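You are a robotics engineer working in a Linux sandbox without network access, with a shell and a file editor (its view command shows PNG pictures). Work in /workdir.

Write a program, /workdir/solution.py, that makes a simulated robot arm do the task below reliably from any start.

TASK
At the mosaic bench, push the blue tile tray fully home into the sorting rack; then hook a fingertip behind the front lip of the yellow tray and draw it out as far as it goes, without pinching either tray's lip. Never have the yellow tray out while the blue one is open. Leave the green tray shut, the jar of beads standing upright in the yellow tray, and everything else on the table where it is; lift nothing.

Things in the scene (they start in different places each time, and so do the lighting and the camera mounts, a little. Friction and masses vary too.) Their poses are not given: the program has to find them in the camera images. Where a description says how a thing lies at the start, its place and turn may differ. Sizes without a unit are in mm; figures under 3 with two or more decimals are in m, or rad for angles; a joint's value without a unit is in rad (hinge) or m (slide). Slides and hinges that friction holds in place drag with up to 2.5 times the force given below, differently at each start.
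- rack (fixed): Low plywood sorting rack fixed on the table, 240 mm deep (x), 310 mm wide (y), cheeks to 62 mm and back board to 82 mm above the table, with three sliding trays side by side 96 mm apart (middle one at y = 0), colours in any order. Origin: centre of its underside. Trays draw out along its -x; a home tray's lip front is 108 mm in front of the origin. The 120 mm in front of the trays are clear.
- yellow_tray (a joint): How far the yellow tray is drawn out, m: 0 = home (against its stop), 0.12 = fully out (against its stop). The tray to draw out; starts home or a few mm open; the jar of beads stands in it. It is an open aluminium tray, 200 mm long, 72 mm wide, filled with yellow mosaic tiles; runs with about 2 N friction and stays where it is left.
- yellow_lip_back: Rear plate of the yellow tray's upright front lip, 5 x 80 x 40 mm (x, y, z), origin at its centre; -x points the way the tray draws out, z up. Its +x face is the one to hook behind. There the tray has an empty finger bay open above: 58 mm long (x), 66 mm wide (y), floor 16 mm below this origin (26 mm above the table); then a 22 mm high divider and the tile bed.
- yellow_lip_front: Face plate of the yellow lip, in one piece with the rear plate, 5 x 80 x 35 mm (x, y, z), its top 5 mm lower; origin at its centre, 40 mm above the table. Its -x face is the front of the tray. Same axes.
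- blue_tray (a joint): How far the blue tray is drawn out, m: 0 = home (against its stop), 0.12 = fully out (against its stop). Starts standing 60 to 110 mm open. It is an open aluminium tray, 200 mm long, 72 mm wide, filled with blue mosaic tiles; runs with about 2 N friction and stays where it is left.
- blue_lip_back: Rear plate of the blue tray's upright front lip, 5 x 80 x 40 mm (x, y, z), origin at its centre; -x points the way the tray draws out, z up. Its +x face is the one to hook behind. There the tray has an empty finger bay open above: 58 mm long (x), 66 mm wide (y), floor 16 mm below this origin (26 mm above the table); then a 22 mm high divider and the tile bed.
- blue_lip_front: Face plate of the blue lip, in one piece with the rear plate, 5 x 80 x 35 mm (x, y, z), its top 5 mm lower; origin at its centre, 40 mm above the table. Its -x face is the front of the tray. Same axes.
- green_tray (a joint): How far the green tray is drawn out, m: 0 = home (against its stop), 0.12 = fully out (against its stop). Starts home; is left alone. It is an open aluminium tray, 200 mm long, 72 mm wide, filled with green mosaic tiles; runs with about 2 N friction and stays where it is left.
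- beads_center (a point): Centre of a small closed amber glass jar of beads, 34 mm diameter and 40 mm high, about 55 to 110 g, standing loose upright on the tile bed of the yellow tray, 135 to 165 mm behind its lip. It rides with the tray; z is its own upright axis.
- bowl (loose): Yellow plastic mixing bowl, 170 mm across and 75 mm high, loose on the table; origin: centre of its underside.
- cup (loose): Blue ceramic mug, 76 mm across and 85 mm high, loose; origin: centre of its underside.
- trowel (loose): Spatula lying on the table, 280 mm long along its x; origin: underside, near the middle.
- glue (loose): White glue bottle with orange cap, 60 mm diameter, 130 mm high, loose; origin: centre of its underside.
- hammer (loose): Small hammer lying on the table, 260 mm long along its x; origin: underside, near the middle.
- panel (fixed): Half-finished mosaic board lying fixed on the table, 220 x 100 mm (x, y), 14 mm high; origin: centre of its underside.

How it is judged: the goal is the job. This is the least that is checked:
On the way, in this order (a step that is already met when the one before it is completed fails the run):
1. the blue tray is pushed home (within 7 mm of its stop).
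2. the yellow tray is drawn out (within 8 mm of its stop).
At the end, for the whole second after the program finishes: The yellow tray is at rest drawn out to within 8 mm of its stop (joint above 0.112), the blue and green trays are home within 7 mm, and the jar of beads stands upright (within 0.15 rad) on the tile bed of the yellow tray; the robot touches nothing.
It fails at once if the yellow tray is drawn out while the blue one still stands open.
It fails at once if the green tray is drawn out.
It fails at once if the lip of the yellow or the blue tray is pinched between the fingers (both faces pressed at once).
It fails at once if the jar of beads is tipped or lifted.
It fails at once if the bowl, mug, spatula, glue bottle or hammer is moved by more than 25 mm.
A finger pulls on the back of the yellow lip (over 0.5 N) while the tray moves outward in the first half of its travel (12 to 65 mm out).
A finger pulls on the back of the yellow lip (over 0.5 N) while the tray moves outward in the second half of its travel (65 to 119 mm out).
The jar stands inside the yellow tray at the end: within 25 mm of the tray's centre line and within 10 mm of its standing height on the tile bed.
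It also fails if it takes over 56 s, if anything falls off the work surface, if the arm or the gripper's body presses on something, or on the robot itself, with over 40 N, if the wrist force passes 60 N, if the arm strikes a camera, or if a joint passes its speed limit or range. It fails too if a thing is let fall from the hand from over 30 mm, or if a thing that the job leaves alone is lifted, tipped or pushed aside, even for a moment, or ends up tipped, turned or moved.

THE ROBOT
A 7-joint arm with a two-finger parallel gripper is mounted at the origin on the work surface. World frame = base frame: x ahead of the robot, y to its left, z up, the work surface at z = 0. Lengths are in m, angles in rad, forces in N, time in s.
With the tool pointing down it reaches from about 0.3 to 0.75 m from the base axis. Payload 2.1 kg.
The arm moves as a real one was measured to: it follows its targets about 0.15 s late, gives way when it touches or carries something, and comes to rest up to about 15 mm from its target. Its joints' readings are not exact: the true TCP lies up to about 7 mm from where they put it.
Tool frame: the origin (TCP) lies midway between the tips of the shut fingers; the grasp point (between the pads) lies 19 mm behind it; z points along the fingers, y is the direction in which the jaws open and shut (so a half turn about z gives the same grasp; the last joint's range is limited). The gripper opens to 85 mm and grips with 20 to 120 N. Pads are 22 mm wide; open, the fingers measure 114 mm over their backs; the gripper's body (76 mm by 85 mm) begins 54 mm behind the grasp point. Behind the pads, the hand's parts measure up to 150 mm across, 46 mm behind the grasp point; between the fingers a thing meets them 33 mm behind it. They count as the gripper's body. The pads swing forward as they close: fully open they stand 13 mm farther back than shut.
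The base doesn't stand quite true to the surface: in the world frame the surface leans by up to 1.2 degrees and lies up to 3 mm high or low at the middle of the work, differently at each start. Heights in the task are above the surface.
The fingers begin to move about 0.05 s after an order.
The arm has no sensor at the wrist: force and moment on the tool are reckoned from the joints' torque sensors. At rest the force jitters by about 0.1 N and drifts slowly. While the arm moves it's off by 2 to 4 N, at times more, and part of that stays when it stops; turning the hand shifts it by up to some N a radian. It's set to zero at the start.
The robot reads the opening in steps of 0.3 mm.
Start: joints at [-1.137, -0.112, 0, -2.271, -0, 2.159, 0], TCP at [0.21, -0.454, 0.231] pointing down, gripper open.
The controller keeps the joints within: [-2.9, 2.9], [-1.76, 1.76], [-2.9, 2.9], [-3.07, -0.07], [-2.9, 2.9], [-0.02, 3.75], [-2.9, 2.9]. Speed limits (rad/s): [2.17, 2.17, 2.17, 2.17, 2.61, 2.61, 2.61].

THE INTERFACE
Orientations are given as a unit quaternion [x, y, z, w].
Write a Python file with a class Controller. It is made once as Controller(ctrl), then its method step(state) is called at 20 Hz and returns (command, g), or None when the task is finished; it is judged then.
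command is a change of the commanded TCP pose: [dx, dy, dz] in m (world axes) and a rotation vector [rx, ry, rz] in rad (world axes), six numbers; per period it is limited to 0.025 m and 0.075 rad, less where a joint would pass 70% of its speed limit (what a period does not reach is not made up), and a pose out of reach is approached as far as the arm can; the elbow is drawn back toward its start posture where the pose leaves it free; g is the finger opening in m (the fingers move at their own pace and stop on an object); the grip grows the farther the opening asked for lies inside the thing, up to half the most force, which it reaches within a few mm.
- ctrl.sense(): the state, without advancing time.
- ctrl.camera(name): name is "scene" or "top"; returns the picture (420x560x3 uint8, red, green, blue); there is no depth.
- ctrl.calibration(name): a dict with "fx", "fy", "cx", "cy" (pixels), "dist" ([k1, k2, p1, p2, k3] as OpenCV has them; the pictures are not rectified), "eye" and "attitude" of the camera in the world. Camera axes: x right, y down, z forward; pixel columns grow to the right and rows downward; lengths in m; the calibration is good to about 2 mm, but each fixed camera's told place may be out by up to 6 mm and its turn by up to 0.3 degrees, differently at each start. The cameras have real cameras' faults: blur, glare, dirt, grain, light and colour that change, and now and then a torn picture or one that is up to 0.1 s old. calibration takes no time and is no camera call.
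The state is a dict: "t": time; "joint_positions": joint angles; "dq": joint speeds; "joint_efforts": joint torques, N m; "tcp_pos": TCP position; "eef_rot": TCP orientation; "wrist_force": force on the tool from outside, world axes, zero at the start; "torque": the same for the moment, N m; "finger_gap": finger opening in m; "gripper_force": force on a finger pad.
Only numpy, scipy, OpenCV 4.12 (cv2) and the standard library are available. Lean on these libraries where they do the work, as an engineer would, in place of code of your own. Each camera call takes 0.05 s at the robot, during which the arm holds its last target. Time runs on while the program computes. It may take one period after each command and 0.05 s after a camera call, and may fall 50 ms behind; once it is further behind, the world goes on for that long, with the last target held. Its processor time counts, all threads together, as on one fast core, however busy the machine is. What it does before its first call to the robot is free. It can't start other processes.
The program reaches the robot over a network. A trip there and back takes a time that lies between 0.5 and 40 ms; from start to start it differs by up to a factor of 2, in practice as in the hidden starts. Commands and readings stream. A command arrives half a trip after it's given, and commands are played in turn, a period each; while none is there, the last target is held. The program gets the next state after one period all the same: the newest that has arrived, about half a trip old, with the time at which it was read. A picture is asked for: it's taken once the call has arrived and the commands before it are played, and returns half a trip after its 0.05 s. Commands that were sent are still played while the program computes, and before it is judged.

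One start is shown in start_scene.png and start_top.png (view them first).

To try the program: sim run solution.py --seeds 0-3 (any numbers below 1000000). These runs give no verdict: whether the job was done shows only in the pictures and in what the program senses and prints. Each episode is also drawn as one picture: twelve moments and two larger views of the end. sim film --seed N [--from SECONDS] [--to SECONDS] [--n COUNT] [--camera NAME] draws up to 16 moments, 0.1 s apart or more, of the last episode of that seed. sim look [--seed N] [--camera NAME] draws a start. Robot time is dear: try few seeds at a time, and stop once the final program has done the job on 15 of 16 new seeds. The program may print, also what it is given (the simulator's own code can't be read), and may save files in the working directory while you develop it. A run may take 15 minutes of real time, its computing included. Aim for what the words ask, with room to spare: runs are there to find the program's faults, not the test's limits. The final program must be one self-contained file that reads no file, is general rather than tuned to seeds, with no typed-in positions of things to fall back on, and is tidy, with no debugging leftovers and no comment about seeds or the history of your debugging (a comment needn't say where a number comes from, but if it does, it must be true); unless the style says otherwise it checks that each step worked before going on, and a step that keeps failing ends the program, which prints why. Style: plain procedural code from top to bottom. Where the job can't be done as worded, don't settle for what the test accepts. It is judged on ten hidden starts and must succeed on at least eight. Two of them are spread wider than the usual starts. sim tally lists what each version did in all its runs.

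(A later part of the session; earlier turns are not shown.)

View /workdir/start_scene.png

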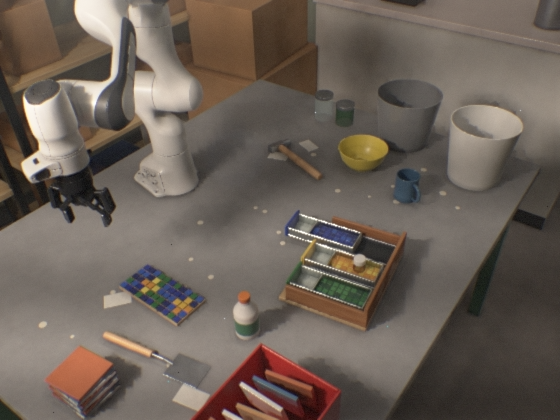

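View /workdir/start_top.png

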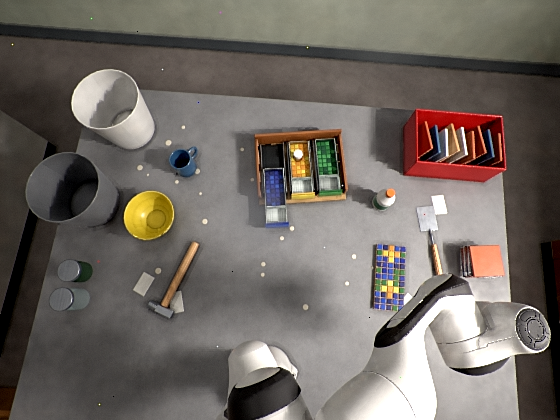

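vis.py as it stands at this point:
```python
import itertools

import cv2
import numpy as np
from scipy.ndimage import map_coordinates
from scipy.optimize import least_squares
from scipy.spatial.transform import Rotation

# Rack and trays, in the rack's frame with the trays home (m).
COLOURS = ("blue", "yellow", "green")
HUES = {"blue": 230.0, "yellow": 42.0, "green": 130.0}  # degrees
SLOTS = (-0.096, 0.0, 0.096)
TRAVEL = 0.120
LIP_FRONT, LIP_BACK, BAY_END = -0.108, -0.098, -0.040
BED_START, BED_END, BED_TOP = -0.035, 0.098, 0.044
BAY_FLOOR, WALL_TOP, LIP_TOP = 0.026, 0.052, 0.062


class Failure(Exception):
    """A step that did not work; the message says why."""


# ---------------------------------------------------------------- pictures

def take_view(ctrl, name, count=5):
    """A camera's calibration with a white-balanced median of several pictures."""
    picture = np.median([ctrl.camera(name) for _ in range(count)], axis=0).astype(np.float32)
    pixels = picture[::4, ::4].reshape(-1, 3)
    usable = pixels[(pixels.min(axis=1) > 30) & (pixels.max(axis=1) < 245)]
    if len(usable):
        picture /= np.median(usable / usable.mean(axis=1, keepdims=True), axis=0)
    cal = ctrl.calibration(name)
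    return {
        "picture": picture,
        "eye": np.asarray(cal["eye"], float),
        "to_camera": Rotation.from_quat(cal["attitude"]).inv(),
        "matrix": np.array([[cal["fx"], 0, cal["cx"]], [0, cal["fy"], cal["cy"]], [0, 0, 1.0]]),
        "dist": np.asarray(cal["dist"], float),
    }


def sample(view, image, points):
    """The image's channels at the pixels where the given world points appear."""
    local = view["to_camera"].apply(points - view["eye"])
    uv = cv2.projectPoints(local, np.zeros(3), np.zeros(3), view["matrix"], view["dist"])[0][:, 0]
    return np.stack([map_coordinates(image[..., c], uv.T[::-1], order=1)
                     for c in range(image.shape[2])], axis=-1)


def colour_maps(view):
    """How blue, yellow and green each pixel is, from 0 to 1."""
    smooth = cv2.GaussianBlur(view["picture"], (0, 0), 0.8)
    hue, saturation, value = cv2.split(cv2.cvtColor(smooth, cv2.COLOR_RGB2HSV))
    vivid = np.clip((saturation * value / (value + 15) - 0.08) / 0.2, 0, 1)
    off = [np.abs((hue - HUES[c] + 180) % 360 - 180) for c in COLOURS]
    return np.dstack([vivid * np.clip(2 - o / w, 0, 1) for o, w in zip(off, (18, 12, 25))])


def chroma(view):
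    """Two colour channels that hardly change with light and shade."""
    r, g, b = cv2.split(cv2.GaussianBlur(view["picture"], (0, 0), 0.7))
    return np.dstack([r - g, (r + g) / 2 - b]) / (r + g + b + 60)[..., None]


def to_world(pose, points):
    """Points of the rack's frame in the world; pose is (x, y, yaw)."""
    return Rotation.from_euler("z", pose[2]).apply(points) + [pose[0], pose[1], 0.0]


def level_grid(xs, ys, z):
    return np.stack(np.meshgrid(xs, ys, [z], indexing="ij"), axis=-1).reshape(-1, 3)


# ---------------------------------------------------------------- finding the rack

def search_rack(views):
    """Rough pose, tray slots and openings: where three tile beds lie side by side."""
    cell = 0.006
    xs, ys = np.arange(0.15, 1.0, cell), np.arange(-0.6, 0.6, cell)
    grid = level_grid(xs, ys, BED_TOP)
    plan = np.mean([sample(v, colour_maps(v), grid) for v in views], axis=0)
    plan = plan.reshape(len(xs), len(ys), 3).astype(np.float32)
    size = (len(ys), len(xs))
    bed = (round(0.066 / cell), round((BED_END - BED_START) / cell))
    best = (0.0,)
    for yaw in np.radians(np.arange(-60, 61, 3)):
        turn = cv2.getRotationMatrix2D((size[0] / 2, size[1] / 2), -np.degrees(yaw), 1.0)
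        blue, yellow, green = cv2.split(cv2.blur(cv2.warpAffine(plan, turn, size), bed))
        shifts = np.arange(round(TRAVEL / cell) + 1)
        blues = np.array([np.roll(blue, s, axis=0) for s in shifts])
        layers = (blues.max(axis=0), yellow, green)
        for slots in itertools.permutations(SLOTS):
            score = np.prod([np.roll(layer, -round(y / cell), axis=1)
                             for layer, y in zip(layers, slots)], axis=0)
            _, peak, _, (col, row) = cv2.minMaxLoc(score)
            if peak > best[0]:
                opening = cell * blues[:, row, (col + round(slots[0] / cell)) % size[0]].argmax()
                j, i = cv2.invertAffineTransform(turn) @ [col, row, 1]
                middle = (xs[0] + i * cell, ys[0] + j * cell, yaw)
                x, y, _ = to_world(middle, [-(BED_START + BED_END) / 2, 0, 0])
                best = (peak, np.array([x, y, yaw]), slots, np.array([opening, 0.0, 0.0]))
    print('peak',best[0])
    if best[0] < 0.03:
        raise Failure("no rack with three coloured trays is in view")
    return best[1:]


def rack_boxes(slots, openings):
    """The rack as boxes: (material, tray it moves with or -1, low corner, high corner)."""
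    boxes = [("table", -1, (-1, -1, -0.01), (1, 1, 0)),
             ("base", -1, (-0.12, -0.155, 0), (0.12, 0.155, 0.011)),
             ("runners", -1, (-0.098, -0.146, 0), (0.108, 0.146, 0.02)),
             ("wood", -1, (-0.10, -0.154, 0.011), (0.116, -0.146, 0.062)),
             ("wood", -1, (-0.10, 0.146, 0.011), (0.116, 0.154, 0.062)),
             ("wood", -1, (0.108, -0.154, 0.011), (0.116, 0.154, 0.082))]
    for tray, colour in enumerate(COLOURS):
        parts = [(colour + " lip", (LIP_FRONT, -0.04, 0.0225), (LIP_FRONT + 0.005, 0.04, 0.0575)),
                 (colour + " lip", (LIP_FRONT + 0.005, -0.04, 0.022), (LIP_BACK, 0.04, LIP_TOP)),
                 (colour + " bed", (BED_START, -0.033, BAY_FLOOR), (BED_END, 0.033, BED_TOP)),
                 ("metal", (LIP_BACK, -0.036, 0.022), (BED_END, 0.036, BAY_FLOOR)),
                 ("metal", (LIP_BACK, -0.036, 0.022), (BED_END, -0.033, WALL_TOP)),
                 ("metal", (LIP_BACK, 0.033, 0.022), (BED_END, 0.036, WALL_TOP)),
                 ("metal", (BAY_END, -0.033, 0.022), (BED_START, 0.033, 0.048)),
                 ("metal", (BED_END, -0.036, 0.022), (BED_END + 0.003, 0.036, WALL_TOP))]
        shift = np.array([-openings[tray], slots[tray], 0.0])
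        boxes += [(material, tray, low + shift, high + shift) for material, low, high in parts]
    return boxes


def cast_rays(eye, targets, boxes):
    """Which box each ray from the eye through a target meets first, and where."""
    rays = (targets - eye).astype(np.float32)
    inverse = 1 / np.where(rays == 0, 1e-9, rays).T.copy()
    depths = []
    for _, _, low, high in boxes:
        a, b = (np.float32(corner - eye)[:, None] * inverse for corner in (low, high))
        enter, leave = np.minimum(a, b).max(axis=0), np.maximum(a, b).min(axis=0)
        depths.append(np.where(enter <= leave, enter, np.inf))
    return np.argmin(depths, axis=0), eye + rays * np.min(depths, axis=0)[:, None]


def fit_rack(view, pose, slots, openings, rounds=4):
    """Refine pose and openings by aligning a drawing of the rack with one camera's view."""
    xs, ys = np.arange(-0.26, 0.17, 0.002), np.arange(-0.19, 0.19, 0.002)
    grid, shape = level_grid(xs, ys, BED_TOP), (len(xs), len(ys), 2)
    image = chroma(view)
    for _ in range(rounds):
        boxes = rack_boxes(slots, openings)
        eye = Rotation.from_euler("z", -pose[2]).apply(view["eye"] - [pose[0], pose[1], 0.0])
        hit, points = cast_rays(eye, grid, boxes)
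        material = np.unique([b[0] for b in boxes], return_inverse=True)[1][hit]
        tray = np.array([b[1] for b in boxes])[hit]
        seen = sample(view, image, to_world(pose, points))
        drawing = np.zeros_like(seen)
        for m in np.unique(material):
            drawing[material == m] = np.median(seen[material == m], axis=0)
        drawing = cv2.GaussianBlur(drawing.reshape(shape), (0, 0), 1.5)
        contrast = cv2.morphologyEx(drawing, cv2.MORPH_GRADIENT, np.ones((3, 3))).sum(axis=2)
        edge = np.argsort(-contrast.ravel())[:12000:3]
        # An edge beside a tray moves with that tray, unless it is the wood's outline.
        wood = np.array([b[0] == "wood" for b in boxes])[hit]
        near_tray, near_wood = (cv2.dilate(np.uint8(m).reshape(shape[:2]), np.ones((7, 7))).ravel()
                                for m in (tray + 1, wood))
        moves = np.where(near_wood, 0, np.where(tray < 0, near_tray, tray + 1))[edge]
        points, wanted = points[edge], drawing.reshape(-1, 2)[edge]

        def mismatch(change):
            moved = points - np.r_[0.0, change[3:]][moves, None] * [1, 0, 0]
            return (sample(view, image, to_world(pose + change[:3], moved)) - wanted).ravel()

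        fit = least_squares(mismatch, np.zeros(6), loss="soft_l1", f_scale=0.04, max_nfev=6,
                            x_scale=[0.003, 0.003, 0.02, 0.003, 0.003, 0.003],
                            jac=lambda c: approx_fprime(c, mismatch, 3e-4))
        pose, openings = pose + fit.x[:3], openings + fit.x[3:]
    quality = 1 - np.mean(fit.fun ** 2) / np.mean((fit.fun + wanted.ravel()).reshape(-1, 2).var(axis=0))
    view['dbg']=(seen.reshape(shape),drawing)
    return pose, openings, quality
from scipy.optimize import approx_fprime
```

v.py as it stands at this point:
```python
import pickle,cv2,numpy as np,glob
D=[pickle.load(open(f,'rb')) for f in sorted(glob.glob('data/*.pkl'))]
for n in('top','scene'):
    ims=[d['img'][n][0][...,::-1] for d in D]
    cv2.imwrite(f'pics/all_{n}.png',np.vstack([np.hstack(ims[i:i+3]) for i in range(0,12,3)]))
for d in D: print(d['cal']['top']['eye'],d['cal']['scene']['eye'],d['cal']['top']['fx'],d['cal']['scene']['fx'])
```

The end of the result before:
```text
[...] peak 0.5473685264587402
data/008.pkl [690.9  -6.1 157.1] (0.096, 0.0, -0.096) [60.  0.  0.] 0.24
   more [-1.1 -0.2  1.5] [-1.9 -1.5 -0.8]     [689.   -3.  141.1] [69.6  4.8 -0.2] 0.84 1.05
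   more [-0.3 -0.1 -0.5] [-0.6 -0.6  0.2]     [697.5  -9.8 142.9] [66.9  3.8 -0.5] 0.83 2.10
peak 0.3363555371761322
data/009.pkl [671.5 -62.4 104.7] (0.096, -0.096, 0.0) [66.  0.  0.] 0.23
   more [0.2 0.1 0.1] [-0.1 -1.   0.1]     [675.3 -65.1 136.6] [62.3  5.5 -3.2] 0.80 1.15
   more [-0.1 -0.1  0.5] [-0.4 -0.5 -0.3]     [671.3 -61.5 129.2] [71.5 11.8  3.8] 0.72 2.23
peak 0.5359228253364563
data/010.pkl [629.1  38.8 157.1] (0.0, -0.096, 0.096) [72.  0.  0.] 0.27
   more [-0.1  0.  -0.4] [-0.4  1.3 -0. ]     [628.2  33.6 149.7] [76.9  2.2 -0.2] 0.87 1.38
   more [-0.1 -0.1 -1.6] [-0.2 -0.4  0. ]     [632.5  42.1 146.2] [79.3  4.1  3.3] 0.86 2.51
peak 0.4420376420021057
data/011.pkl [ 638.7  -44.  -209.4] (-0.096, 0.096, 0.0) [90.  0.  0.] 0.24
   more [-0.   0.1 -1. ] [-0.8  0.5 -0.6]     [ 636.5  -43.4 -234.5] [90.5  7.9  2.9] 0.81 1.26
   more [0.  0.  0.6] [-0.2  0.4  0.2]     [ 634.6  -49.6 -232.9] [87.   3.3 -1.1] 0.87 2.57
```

```bash
cd /workdir; python3 - <<'E'
s=open('vis.py').read()
a=s.index('def cast_rays')
s=s[:a]+'''def draw_rack(view, pose, slots, openings, xs, ys):
    """What the camera sees through each cell of a level grid in the rack's frame.

    Returns the surface points, their materials and the trays they move with.
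    """
    eye = Rotation.from_euler("z", -pose[2]).apply(view["eye"] - [pose[0], pose[1], 0.0])
    rays = np.float32(level_grid(xs, ys, BED_TOP) - eye)
    inverse = 1 / np.where(rays == 0, 1e-9, rays).T.copy()
    materials, trays, lows, highs = map(np.array, zip(*rack_boxes(slots, openings)))
    depths = []
    for low, high in zip(lows, highs):
        a, b = (np.float32(corner - eye)[:, None] * inverse for corner in (low, high))
        enter, leave = np.minimum(a, b).max(axis=0), np.maximum(a, b).min(axis=0)
        depths.append(np.where(enter <= leave, enter, np.inf))
    first = np.argmin(depths, axis=0)
    return eye + rays * np.min(depths, axis=0)[:, None], materials[first], trays[first]


def fit_rack(view, pose, slots, blue_opening):
    """Refine the pose and the blue opening by aligning a drawing of the rack with one view.

    Also returns the share of the colour variation along its edges that the drawing explains.
    """
    xs, ys = np.arange(-0.26, 0.17, 0.002), np.arange(-0.19, 0.19, 0.002)
    shape = (len(xs), len(ys), -1)
    image = chroma(view)
    for _ in range(4):
        points, materials, trays = draw_rack(view, pose, slots, (blue_opening, AJAR, 0), xs, ys)
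        seen = sample(view, image, to_world(pose, points))
        drawing = np.zeros_like(seen)
        for material in set(materials):
            drawing[materials == material] = np.median(seen[materials == material], axis=0)
        drawing = cv2.GaussianBlur(drawing.reshape(shape), (0, 0), 1.5)
        contrast = cv2.morphologyEx(drawing, cv2.MORPH_GRADIENT, np.ones((3, 3))).sum(axis=2)
        edges = np.argsort(-contrast.ravel())[:12000:3]
        sliding = cv2.dilate(np.uint8(trays == BLUE).reshape(shape), np.ones((5, 5))).ravel()
        slide = np.outer(sliding[edges] & (materials[edges] != "wood"), [-1, 0, 0])
        points, wanted = points[edges], drawing.reshape(-1, 2)[edges]

        def mismatch(change):
            moved = to_world(pose + change[:3], points + slide * change[3])
            return (sample(view, image, moved) - wanted).ravel()

        scale = np.array([0.003, 0.003, 0.02, 0.003])
        fit = least_squares(mismatch, np.zeros(4), lambda c: approx_fprime(c, mismatch, scale / 10),
                            loss="soft_l1", f_scale=0.04, x_scale=scale, max_nfev=6)
        pose, blue_opening = pose + fit.x[:3], blue_opening + fit.x[3]
    observed = fit.fun.reshape(-1, 2) + wanted
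    return pose, blue_opening, 1 - np.mean(fit.fun ** 2) / observed.var(axis=0).mean()


def measure_opening(view, pose, slots, tray):
    """How far a tray is out: slide the pattern lip, grey bay, tile bed along its slot."""
    openings = [TRAVEL if t == tray else 0.0 for t in (BLUE, YELLOW, GREEN)]
    xs = np.arange(LIP_FRONT - 0.03, BED_START + 0.04, 0.002) - TRAVEL
    ys = np.arange(-0.05, 0.05, 0.003) + slots[tray]
    points, materials, trays = draw_rack(view, pose, slots, openings, xs, ys)
    points, coloured = points[trays == tray], materials[trays == tray] != "metal"
    image = chroma(view) @ TINTS[tray]
    trials = np.arange(-0.015, TRAVEL + 0.015, 0.001)
    matches = []
    for opening in trials:
        moved = to_world(pose, points + [TRAVEL - opening, 0, 0])
        matches.append(np.corrcoef(sample(view, image[..., None], moved)[:, 0], coloured)[0, 1])
    view['m']=np.max(matches)
    return trials[np.argmax(matches)]
from scipy.optimize import approx_fprime
BLUE,YELLOW,GREEN=0,1,2
AJAR=0.003
TINTS=np.array([(0,-1.),(0.2,1.),(-1.,.2)])
'''
s=s.replace("slots, np.array([opening, 0.0, 0.0]))","slots, opening)").replace("    print('peak',best[0])\n","")
open('vis.py','w').write(s)
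s=open('tv.py').read()
a=s.index("        p,o,q=");b=s.index("  cv2.imwrite")
s=s[:a]+'''        p,o,q=V.fit_rack(v,pose,slots,op); t2=time.process_time()
        m=np.array([(V.measure_opening(v,p,slots,k),v.get('m',0)) for k in range(3)])
        print('    ',p*1e3,'%.1f'%(o*1e3),'q%.2f'%q,m[:,0]*1e3,m[:,1]*100,'%.2f %.2f'%(t2-t1,time.process_time()-t2)); ims.append(overlay(v,p,slots,m[:,0]));t1=time.process_time()
'''+s[b:].replace("(2,4,11)","(0,9,11)")
open('tv.py','w').write(s)
E
OMP_NUM_THREADS=1 python3 tv.py
```

View /workdir/pics/ov.png

```text
data/000.pkl [ 609.6  -77.3 -261.8] (-0.096, 0.0, 0.096) 66.0 0.34
     [ 611.3  -80.8 -254.4] 65.6 q0.83 [65.  5. -1.] [89.1 89.  79.2] 0.59 0.42
     [ 599.2  -70.8 -240.2] 68.9 q0.82 [68.  7.  1.] [88.  90.5 88.9] 0.58 0.50
data/001.pkl [696.5  31.8 209.4] (0.096, -0.096, 0.0) 84.0 0.29
     [691.9  35.7 221.2] 82.5 q0.85 [80.  4. -4.] [92.9 89.9 90.1] 0.51 0.41
     [700.6  25.8 208.5] 85.7 q0.82 [85.  5. -1.] [87.6 72.6 84.1] 0.52 0.45
data/002.pkl [638.5  39.3  52.4] (0.0, 0.096, -0.096) 114.0 0.31
     [636.1  37.9  39.5] 110.1 q0.90 [110.   3.   0.] [91.2 91.3 87.5] 0.51 0.45
     [633.4  38.6  49.8] 107.0 q0.87 [106.   1.   0.] [89.8 89.1 78.1] 0.56 0.48
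data/003.pkl [ 625.  -108.6 -209.4] (0.096, 0.0, -0.096) 84.0 0.26
     [ 627.3 -114.3 -206.4] 85.4 q0.83 [85.  7. -1.] [89.3 90.3 85. ] 0.56 0.39
     [ 619.5 -109.2 -201.7] 87.1 q0.83 [85.  8.  0.] [87.  89.4 79.9] 0.55 0.44
data/004.pkl [ 722.9    5.6 -209.4] (0.096, -0.096, 0.0) 108.0 0.23
     [ 721.8    0.2 -215.1] 106.0 q0.84 [105.   4.  -2.] [91.1 90.  85.2] 0.45 0.38
     [ 719.3    8.6 -220. ] 109.5 q0.84 [109.   6.   1.] [89.8 80.  87.7] 0.50 0.47
data/005.pkl [ 642.6  131.8 -104.7] (-0.096, 0.0, 0.096) 72.00000000000001 0.25
     [ 644.4  131.8 -118.1] 72.5 q0.88 [71.  5. -2.] [91.  91.3 86.7] 0.50 0.42
     [641.2 131.  -98.4] 73.8 q0.83 [73.  7.  0.] [82.  87.9 83.4] 0.52 0.54
data/006.pkl [694.5 -48.    0. ] (0.096, 0.0, -0.096) 60.0 0.28
     [695.7 -48.4 -58.2] 67.5 q0.83 [66.  2. -1.] [87.9 90.2 84.7] 0.57 0.38
     [696.7 -46.3 -63. ] 68.4 q0.90 [67.  2.  0.] [89.  91.7 81.5] 0.42 0.41
data/007.pkl [ 688.7   30.7 -157.1] (0.0, 0.096, -0.096) 96.0 0.25
     [ 685.9   27.5 -138.8] 93.5 q0.85 [93.  3.  0.] [88.5 92.  84.3] 0.42 0.36
     [ 681.2   36.6 -135.2] 92.5 q0.85 [91.  2.  1.] [90.6 89.3 78.4] 0.45 0.50
data/008.pkl [690.9  -6.1 157.1] (0.096, 0.0, -0.096) 60.0 0.29
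     [688.5  -3.2 141.6] 68.5 q0.84 [67.  3. -1.] [87.4 90.7 85. ] 0.52 0.47
     [697.2  -9.9 142.6] 66.8 q0.83 [65.  3. -1.] [86.9 90.  74.6] 0.61 0.46
data/009.pkl [671.5 -62.4 104.7] (0.096, -0.096, 0.0) 66.0 0.30
     [676.  -65.1 133.5] 64.2 q0.80 [62.  4. -4.] [92.4 81.  90.6] 0.56 0.46
     [666.  -62.3 114.4] 66.8 q0.69 [66.  4. -2.] [89.1 75.9 88.9] 0.52 0.47
data/010.pkl [629.1  38.8 157.1] (0.0, -0.096, 0.096) 72.00000000000001 0.29
     [628.3  33.5 148.9] 76.9 q0.87 [76.  2. -1.] [89.7 90.4 86.3] 0.51 0.40
     [631.6  42.  145.8] 78.5 q0.86 [78.  2.  2.] [86.6 74.2 87.7] 0.47 0.43
data/011.pkl [ 638.7  -44.  -209.4] (-0.096, 0.096, 0.0) 90.0 0.23
     [ 635.2  -43.  -231.3] 89.3 q0.82 [88.  7.  1.] [89.2 86.7 88.3] 0.46 0.35
     [ 634.6  -49.5 -232.6] 86.8 q0.88 [86.  3. -1.] [85.3 87.7 87.4] 0.46 0.44
```

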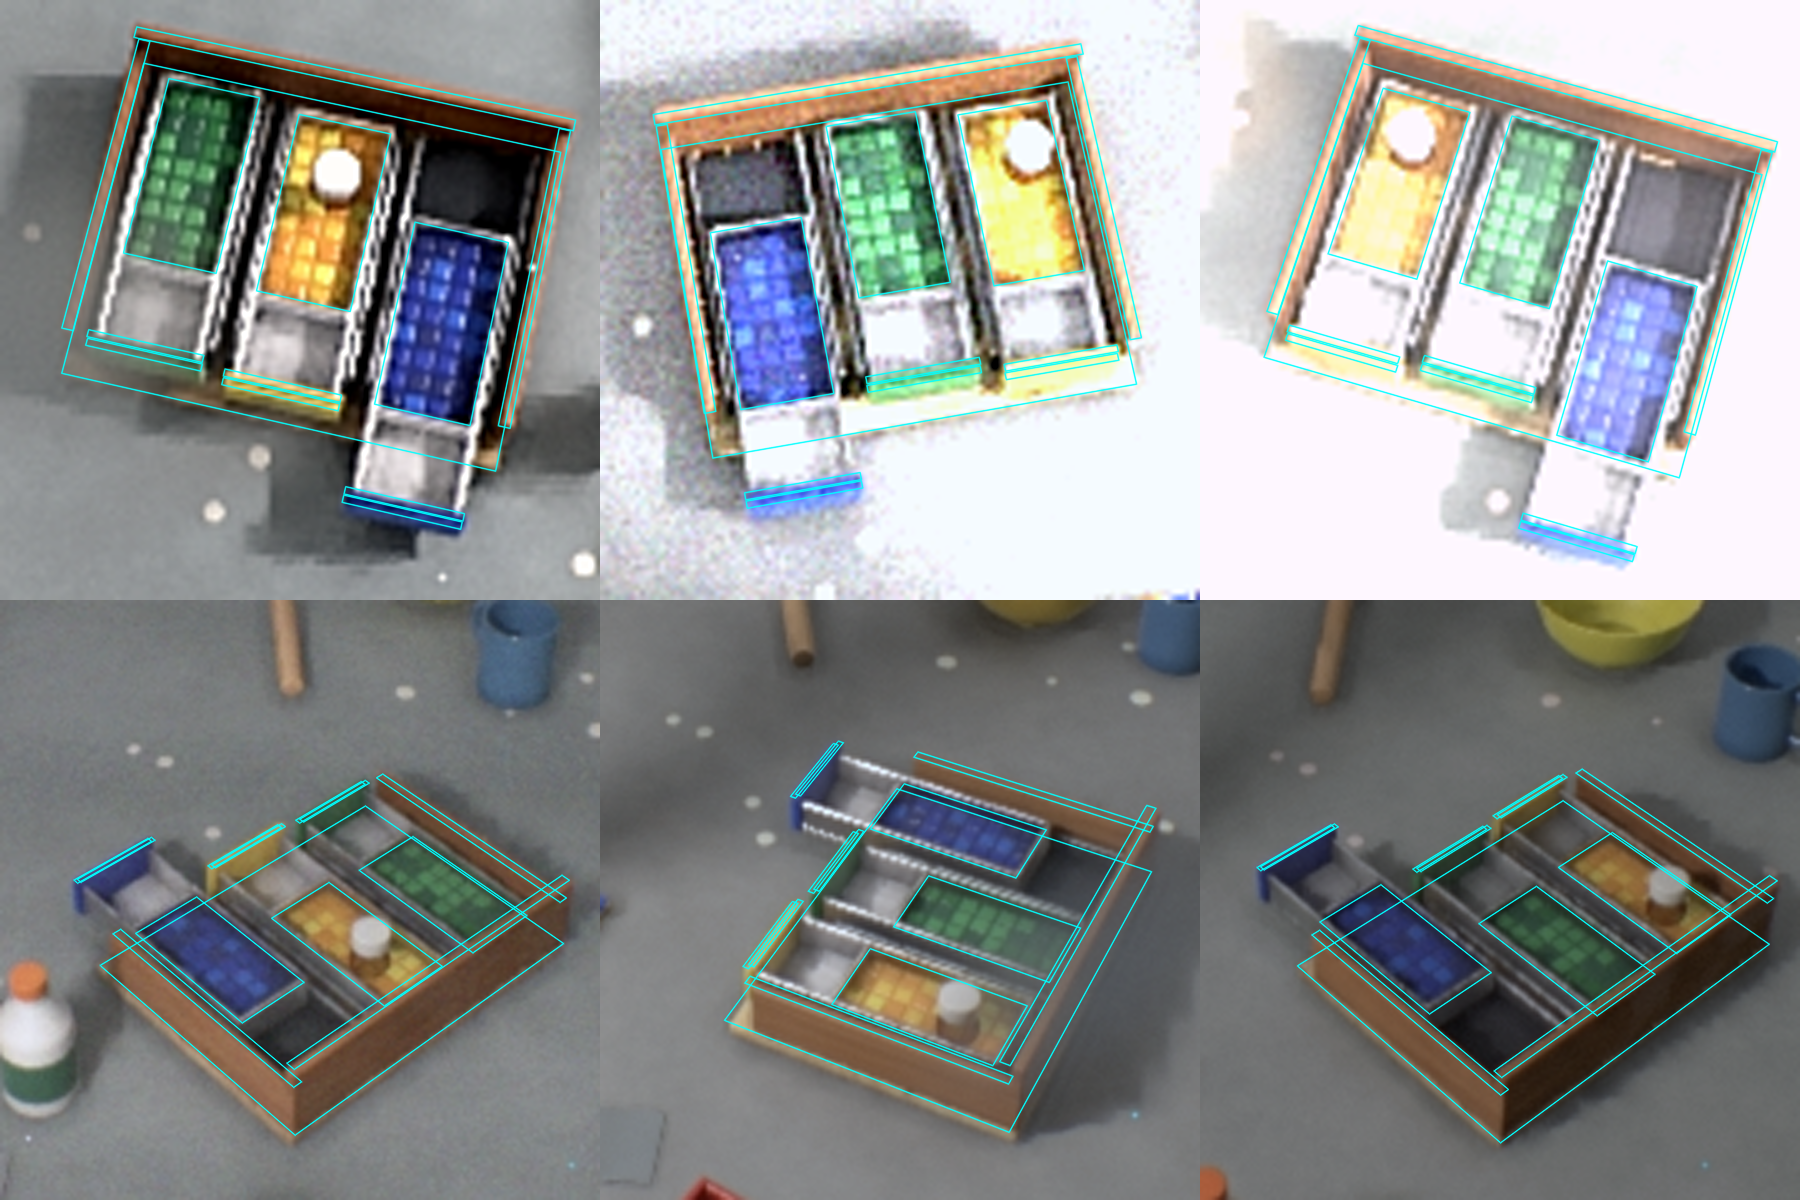

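```bash
cd /workdir; python3 - <<'E'
s=open('vis.py').read()
s=s[:s.index('from scipy.optimize import approx_fprime\nBLUE')]
s=s.replace("    view['m']=np.max(matches)\n","")
head='''"""Push the blue tray home, then hook the yellow tray's lip and draw the tray out.

The rack is found by fitting a box model of it to both cameras. The fingers stay shut
throughout and work as one peg, so they cannot pinch a lip. Each tray is moved until its
stop is felt, and the result is then checked in the pictures.
"""
import itertools

import cv2
import numpy as np
from scipy.ndimage import map_coordinates
from scipy.optimize import approx_fprime, least_squares
from scipy.spatial.transform import Rotation

BLUE, YELLOW, GREEN = range(3)
COLOURS = ("blue", "yellow", "green")
HUES = (230.0, 42.0, 130.0)                       # degrees
TINTS = ((0.0, -1.0), (0.2, 1.0), (-1.0, 0.2))    # directions in the two chroma channels

# Rack and trays, in the rack's frame with the trays home (m).
SLOTS = (-0.096, 0.0, 0.096)
TRAVEL = 0.120
AJAR = 0.003                # typical opening of the yellow tray at the start
LIP_FRONT, LIP_BACK, BAY_END = -0.108, -0.098, -0.040
BED_START, BED_END, BED_TOP = -0.035, 0.098, 0.044
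BAY_FLOOR, WALL_TOP, LIP_TOP = 0.026, 0.052, 0.062

# Motion (m, s, N).
PERIOD = 0.05
LAG = 4                     # periods from a command until the readings show it
HALF_FINGER = 0.011
WORK_HEIGHT, HOVER_HEIGHT, TRANSIT_HEIGHT = 0.041, 0.095, 0.20
STANDOFF = 0.025            # gap to the blue lip as the fingers come down
SLIDE_SPEED, CREEP_SPEED = 0.04, 0.015
BUMP_FORCE, STOP_FORCE, MAX_FORCE = 8.0, 13.0, 35.0
TOLERANCE = 0.006           # how far from its stop a tray may appear in the pictures
TRIES = 3


'''
s=head+s[s.index('class Failure'):]
s=s.replace("off = [np.abs((hue - HUES[c] + 180) % 360 - 180) for c in COLOURS]","off = [np.abs((hue - h + 180) % 360 - 180) for h in HUES]")
s=s.rstrip()+'''


def locate_rack(ctrl):
    """The rack's pose and slots, the blue opening, and the pose as each camera sees it."""
    for _ in range(TRIES):
        views = {name: take_view(ctrl, name) for name in ("top", "scene")}
        found = search_rack(views.values())
        if found is None:
            continue
        rough, slots, opening = found
        fits = {name: fit_rack(view, rough, slots, opening) for name, view in views.items()}
        fits = {name: fit for name, fit in fits.items() if fit[2] > 0.45}
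        if not fits:
            continue
        poses, openings, _ = map(np.array, zip(*fits.values()))
        if np.any(np.ptp(poses, axis=0) > [0.035, 0.035, 0.08]):
            continue
        # The top camera is nearer and looks almost straight down, so it counts double.
        weights = [2 if name == "top" else 1 for name in fits]
        return {"pose": np.average(poses, axis=0, weights=weights), "slots": slots,
                "blue": openings.mean(), "seen": {name: fit[0] for name, fit in fits.items()}}
    raise Failure("the cameras do not show a rack with three coloured trays clearly")


def look_at_tray(ctrl, rack, tray):
    """A tray's opening as the scene camera sees it; the arm hides it from the top one."""
    pose = rack["seen"].get("scene", rack["pose"])
    return measure_opening(take_view(ctrl, "scene"), pose, rack["slots"], tray)


# ---------------------------------------------------------------- moving the arm
# These generators yield one command per period. `arm` holds the newest state, the
# recent points of the wanted path and the wanted orientation.

def follow(arm, point, attitude, free_axis=np.zeros(3)):
    """Go to the path's next point, trimming away tracking error except along free_axis."""
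    state, path, attitudes = arm["state"], arm["path"], arm["attitudes"]
    if np.linalg.norm(state["wrist_force"]) > MAX_FORCE:
        raise Failure("the hand met too much force")
    error = path[-LAG] - state["tcp_pos"]
    error -= free_axis * (error @ free_axis)
    twist = (attitudes[-LAG] * Rotation.from_quat(state["eef_rot"]).inv()).as_rotvec()
    shift = point - path[-1] + 0.12 * error
    turn = (attitude * attitudes[-1].inv()).as_rotvec() + 0.06 * twist
    path.append(point)
    attitudes.append(attitude)
    arm["state"] = yield np.r_[shift, turn]


def move(arm, goal, speed, attitude=None, guarded=False):
    """Move smoothly along a straight line. Returns False if a guarded move bumps into something."""
    start, first = arm["path"][-1], arm["attitudes"][-1]
    turn = np.zeros(3) if attitude is None else (attitude * first.inv()).as_rotvec()
    duration = 1.5 * max(np.linalg.norm(goal - start) / speed, np.linalg.norm(turn) / 0.8, 0.3)
    idle_force = arm["state"]["wrist_force"]
    for u in np.linspace(0, 1, round(duration / PERIOD) + 1)[1:]:
        if guarded and arm["state"]["wrist_force"][2] - idle_force[2] > BUMP_FORCE:
            return False
        s = u * u * (3 - 2 * u)
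        yield from follow(arm, start + s * (goal - start), Rotation.from_rotvec(s * turn) * first)
    return True


def settle(arm, tolerance=0.002):
    """Wait at the path's end for the hand to get there. Returns whether it did."""
    for tick in range(40):
        yield from follow(arm, arm["path"][-1], arm["attitudes"][-1])
        if tick >= LAG and np.linalg.norm(arm["path"][-1] - arm["state"]["tcp_pos"]) < tolerance:
            return True
    return False


def slide_to_stop(arm, direction, expected):
    """Drive along a direction until a stop is felt, creeping near where it is expected.

    Returns where the hand then is, or None if no stop came.
    """
    start, idle_force = arm["path"][-1], arm["state"]["wrist_force"]
    speed = 0.0
    while True:
        state = arm["state"]
        remaining = (expected - state["tcp_pos"]) @ direction
        if (idle_force - state["wrist_force"]) @ direction > STOP_FORCE:
            return state["tcp_pos"]
        if remaining < -0.03 or (arm["path"][-1] - expected) @ direction > 0.08:
            return None
        speed = min(speed + 0.005, np.clip(remaining, CREEP_SPEED, SLIDE_SPEED))
        yield from follow(arm, arm["path"][-1] + direction * speed * PERIOD,
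                          arm["attitudes"][-1], direction)


def back_off(arm, direction, gap):
    """Unload the finger, leave a gap to the lip it pressed along direction, and rise clear."""
    goal = arm["path"][-1] - direction * ((arm["path"][-1] - arm["state"]["tcp_pos"]) @ direction + gap)
    yield from move(arm, goal, 0.08)
    yield from settle(arm, 0.004)
    yield from move(arm, np.r_[goal[:2], HOVER_HEIGHT], 0.12)


def come_down(arm, point):
    """Hover over a point and lower the fingers to it. Returns False, hovering, if blocked."""
    above = np.r_[point[:2], HOVER_HEIGHT]
    yield from move(arm, above, 0.15)
    yield from settle(arm)
    if (yield from move(arm, point, 0.05, guarded=True)):
        yield from settle(arm)
        return True
    yield from move(arm, above, 0.1)
    return False


# ---------------------------------------------------------------- the job

def do_job(ctrl):
    rack = locate_rack(ctrl)
    print(rack)
    pose, slots = rack["pose"], rack["slots"]
    inward = np.array([np.cos(pose[2]), np.sin(pose[2]), 0.0])
    pointing_down = Rotation.from_euler("xz", [np.pi, pose[2]])
    state = ctrl.sense()
    arm = {"state": state, "path": [state["tcp_pos"]] * LAG,
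           "attitudes": [Rotation.from_quat(state["eef_rot"])] * LAG}

    blue_home = to_world(pose, [LIP_FRONT - HALF_FINGER, slots[BLUE], WORK_HEIGHT])
    start = blue_home - inward * (rack["blue"] + STANDOFF)
    yield from move(arm, np.r_[start[:2], TRANSIT_HEIGHT], 0.3, pointing_down)
    ok = yield from come_down(arm, start)
    stop = yield from slide_to_stop(arm, inward, blue_home)
    print('blue', ok, arm['state']['t'], (stop-blue_home)@inward)
    yield from back_off(arm, inward, 0.012)
    print('blue seen', look_at_tray(ctrl, rack, BLUE))
    offset = inward*((stop-blue_home)@inward)
    bay = to_world(pose, [(LIP_BACK+BAY_END)/2-AJAR, slots[YELLOW], WORK_HEIGHT]) + offset
    out = to_world(pose, [LIP_BACK+HALF_FINGER-TRAVEL, slots[YELLOW], WORK_HEIGHT]) + offset
    ok = yield from come_down(arm, bay)
    stop = yield from slide_to_stop(arm, -inward, out)
    print('yellow', ok, arm['state']['t'], (stop-out)@inward)
    yield from back_off(arm, -inward, 0.012)
    yield from settle(arm)
    print('seen', [look_at_tray(ctrl, rack, t) for t in range(3)])


class Controller:
    def __init__(self, ctrl):
        self.job = do_job(ctrl)
        self.started = False

    def step(self, state):
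        try:
            command = self.job.send(state if self.started else None)
        except StopIteration:
            return None
        except Failure as failure:
            print("Stopped:", failure)
            return None
        self.started = True
        return command, 0.0
'''
s=s.replace('''    if best[0] < 0.03:
        raise Failure("no rack with three coloured trays is in view")
    return best[1:]''','''    return best[1:] if best[0] > 0.03 else None''')
open('solution.py','w').write(s)
E
cat > logtail.py <<'E'

import pickle, os
_Base=Controller
class Controller(_Base):
    def __init__(s,ctrl):
        s.log=[];s.pics=[];s.cal={n:ctrl.calibration(n) for n in('top','scene')}
        class W:
            sense=staticmethod(ctrl.sense);calibration=staticmethod(ctrl.calibration)
            def camera(_,n):
                p=ctrl.camera(n);s.pics.append((n,len(s.log),p));return p
        super().__init__(W())
    def step(s,st):
        r=super().step(st)
        s.log.append((st,None if r is None else r[0]))
        if r is None:
            k=len(os.listdir('logs'));print('log',k)
            pickle.dump((s.log,s.pics,s.cal),open('logs/%03d.pkl'%k,'wb'))
        return r
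E
cat > pl.py <<'E'
import pickle,sys,numpy as np,cv2
from scipy.spatial.transform import Rotation as R
def plot(series,t,title,W=1500,H=260):
    im=np.full((H,W,3),255,np.uint8);lo=min(np.min(s) for s in series);hi=max(np.max(s) for s in series)+1e-9
    X=lambda t_:(t_-t[0])/(t[-1]-t[0])*(W-70)+60;Y=lambda v:H-15-(v-lo)/(hi-lo)*(H-35)
    for v in np.linspace(lo,hi,6):cv2.line(im,(60,int(Y(v))),(W,int(Y(v))),(220,)*3);cv2.putText(im,'%.1f'%v,(0,int(Y(v))),0,.4,0)
    for x in range(int(t[0])+1,int(t[-1])+1):cv2.line(im,(int(X(x)),0),(int(X(x)),H),(235,)*3);cv2.putText(im,str(x),(int(X(x)),H-2),0,.4,0)
    for s,c in zip(series,[(0,0,255),(0,160,0),(255,0,0)]):cv2.polylines(im,[np.int32(np.c_[X(t),Y(s)])],False,c,1,cv2.LINE_AA)
    cv2.putText(im,title,(70,14),0,.5,0);return im
L=pickle.load(open('logs/%03d.pkl'%int(sys.argv[1]),'rb'))[0][1:-1]
g=lambda k:np.array([s[k] for s,_ in L]);t=g('t');ax=R.from_quat(L[-1][0]['eef_rot']).apply([1,0,0]);Rz=R.from_euler('z',-np.arctan2(ax[1],ax[0]))
P=Rz.apply(g('tcp_pos'))*1e3;F=Rz.apply(g('wrist_force'));C=Rz.apply(np.cumsum([c[:3] for _,c in L],0))*1e3+P[0]
k=t>t[0]+3
cv2.imwrite('pics/pl.png',np.vstack([plot((P-[P[-1,0],P[-1,1],0])[k].T,t[k],'pos'),plot(np.clip(C-P,-40,40)[k].T,t[k],'cmd-pos'),plot(F[k].T,t[k],'force'),plot(np.clip(np.gradient(P,t,axis=0),-100,100)[k].T,t[k],'vel')]))
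E
mkdir -p logs; cat solution.py logtail.py > dev.py; sim run dev.py --seeds 0-1; python3 pl.py 0; ls pics
```

View /workdir/pics/pl.png

```text
seed 0: ran (31.42 s, 0.55 s of it while the program computed)
  peaks (forces smoothed over 0.04 s; joint_speed as a share of its limit): {'wrist_N': 20.64, 'joint_speed': 0.22}
  printed:
    {'pose': array([ 0.60719581, -0.07745745, -0.24838963]), 'slots': (-0.096, 0.0, 0.096), 'blue': np.float64(0.06770474332342159), 'seen': {'top': array([ 0.61114445, -0.08070824, -0.25276844]), 'scene': array([ 0.59929852, -0.07095588, -0.239632  ])}}
    blue True 12.1667 0.005373580453131389
    blue seen 0.0020000000000000157
    yellow True 25.125 -0.0012380732472774072
    seen [np.float64(0.0020000000000000157), np.float64(0.12300000000000012), np.float64(0.0020000000000000157)]
    log 0
seed 1: ran (32.3 s, 0.85 s of it while the program computed)
  peaks (forces smoothed over 0.04 s; joint_speed as a share of its limit): {'wrist_N': 13.76, 'joint_speed': 0.26}
  printed:
    {'pose': array([0.69482494, 0.03238171, 0.21766612]), 'slots': (0.096, -0.096, 0.0), 'blue': np.float64(0.08416173923731912), 'seen': {'top': array([0.69187004, 0.0357367 , 0.22258813]), 'scene': array([0.70073473, 0.02567171, 0.20782209])}}
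    blue True 13.45 0.007994210887468578
    blue seen 0.0010000000000000148
    yellow True 25.775 -0.00013959009688306918
    seen [np.float64(0.0010000000000000148), np.float64(0.11800000000000012), np.float64(-0.000999999999999987)]
    log 1
seed 0 drawn, picture: /workdir/pics/film_14_0.png
seed 1 drawn, picture: /workdir/pics/film_14_1.png
2 run
all_scene.png
all_top.png
film_14_0.png
film_14_1.png
look_1.png
ov.png
pl.png
z_scene.png
z_top.png
```

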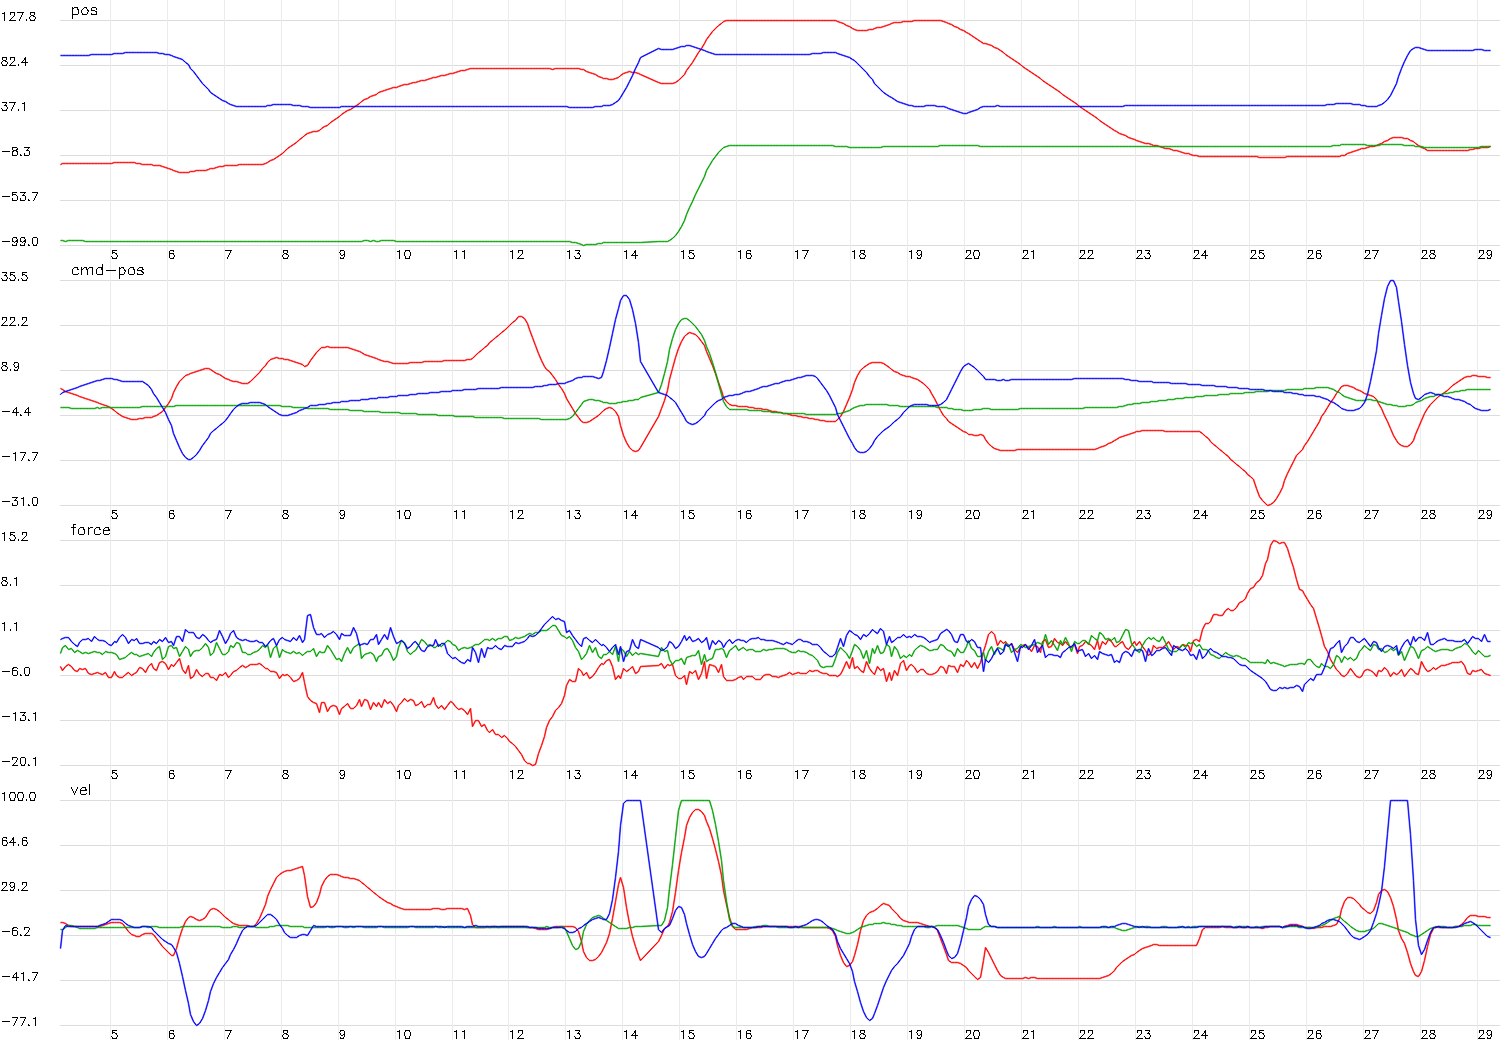

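View /workdir/pics/film_14_0.png

```bash
cd /workdir; python3 pl.py 1
```

View /workdir/pics/pl.png

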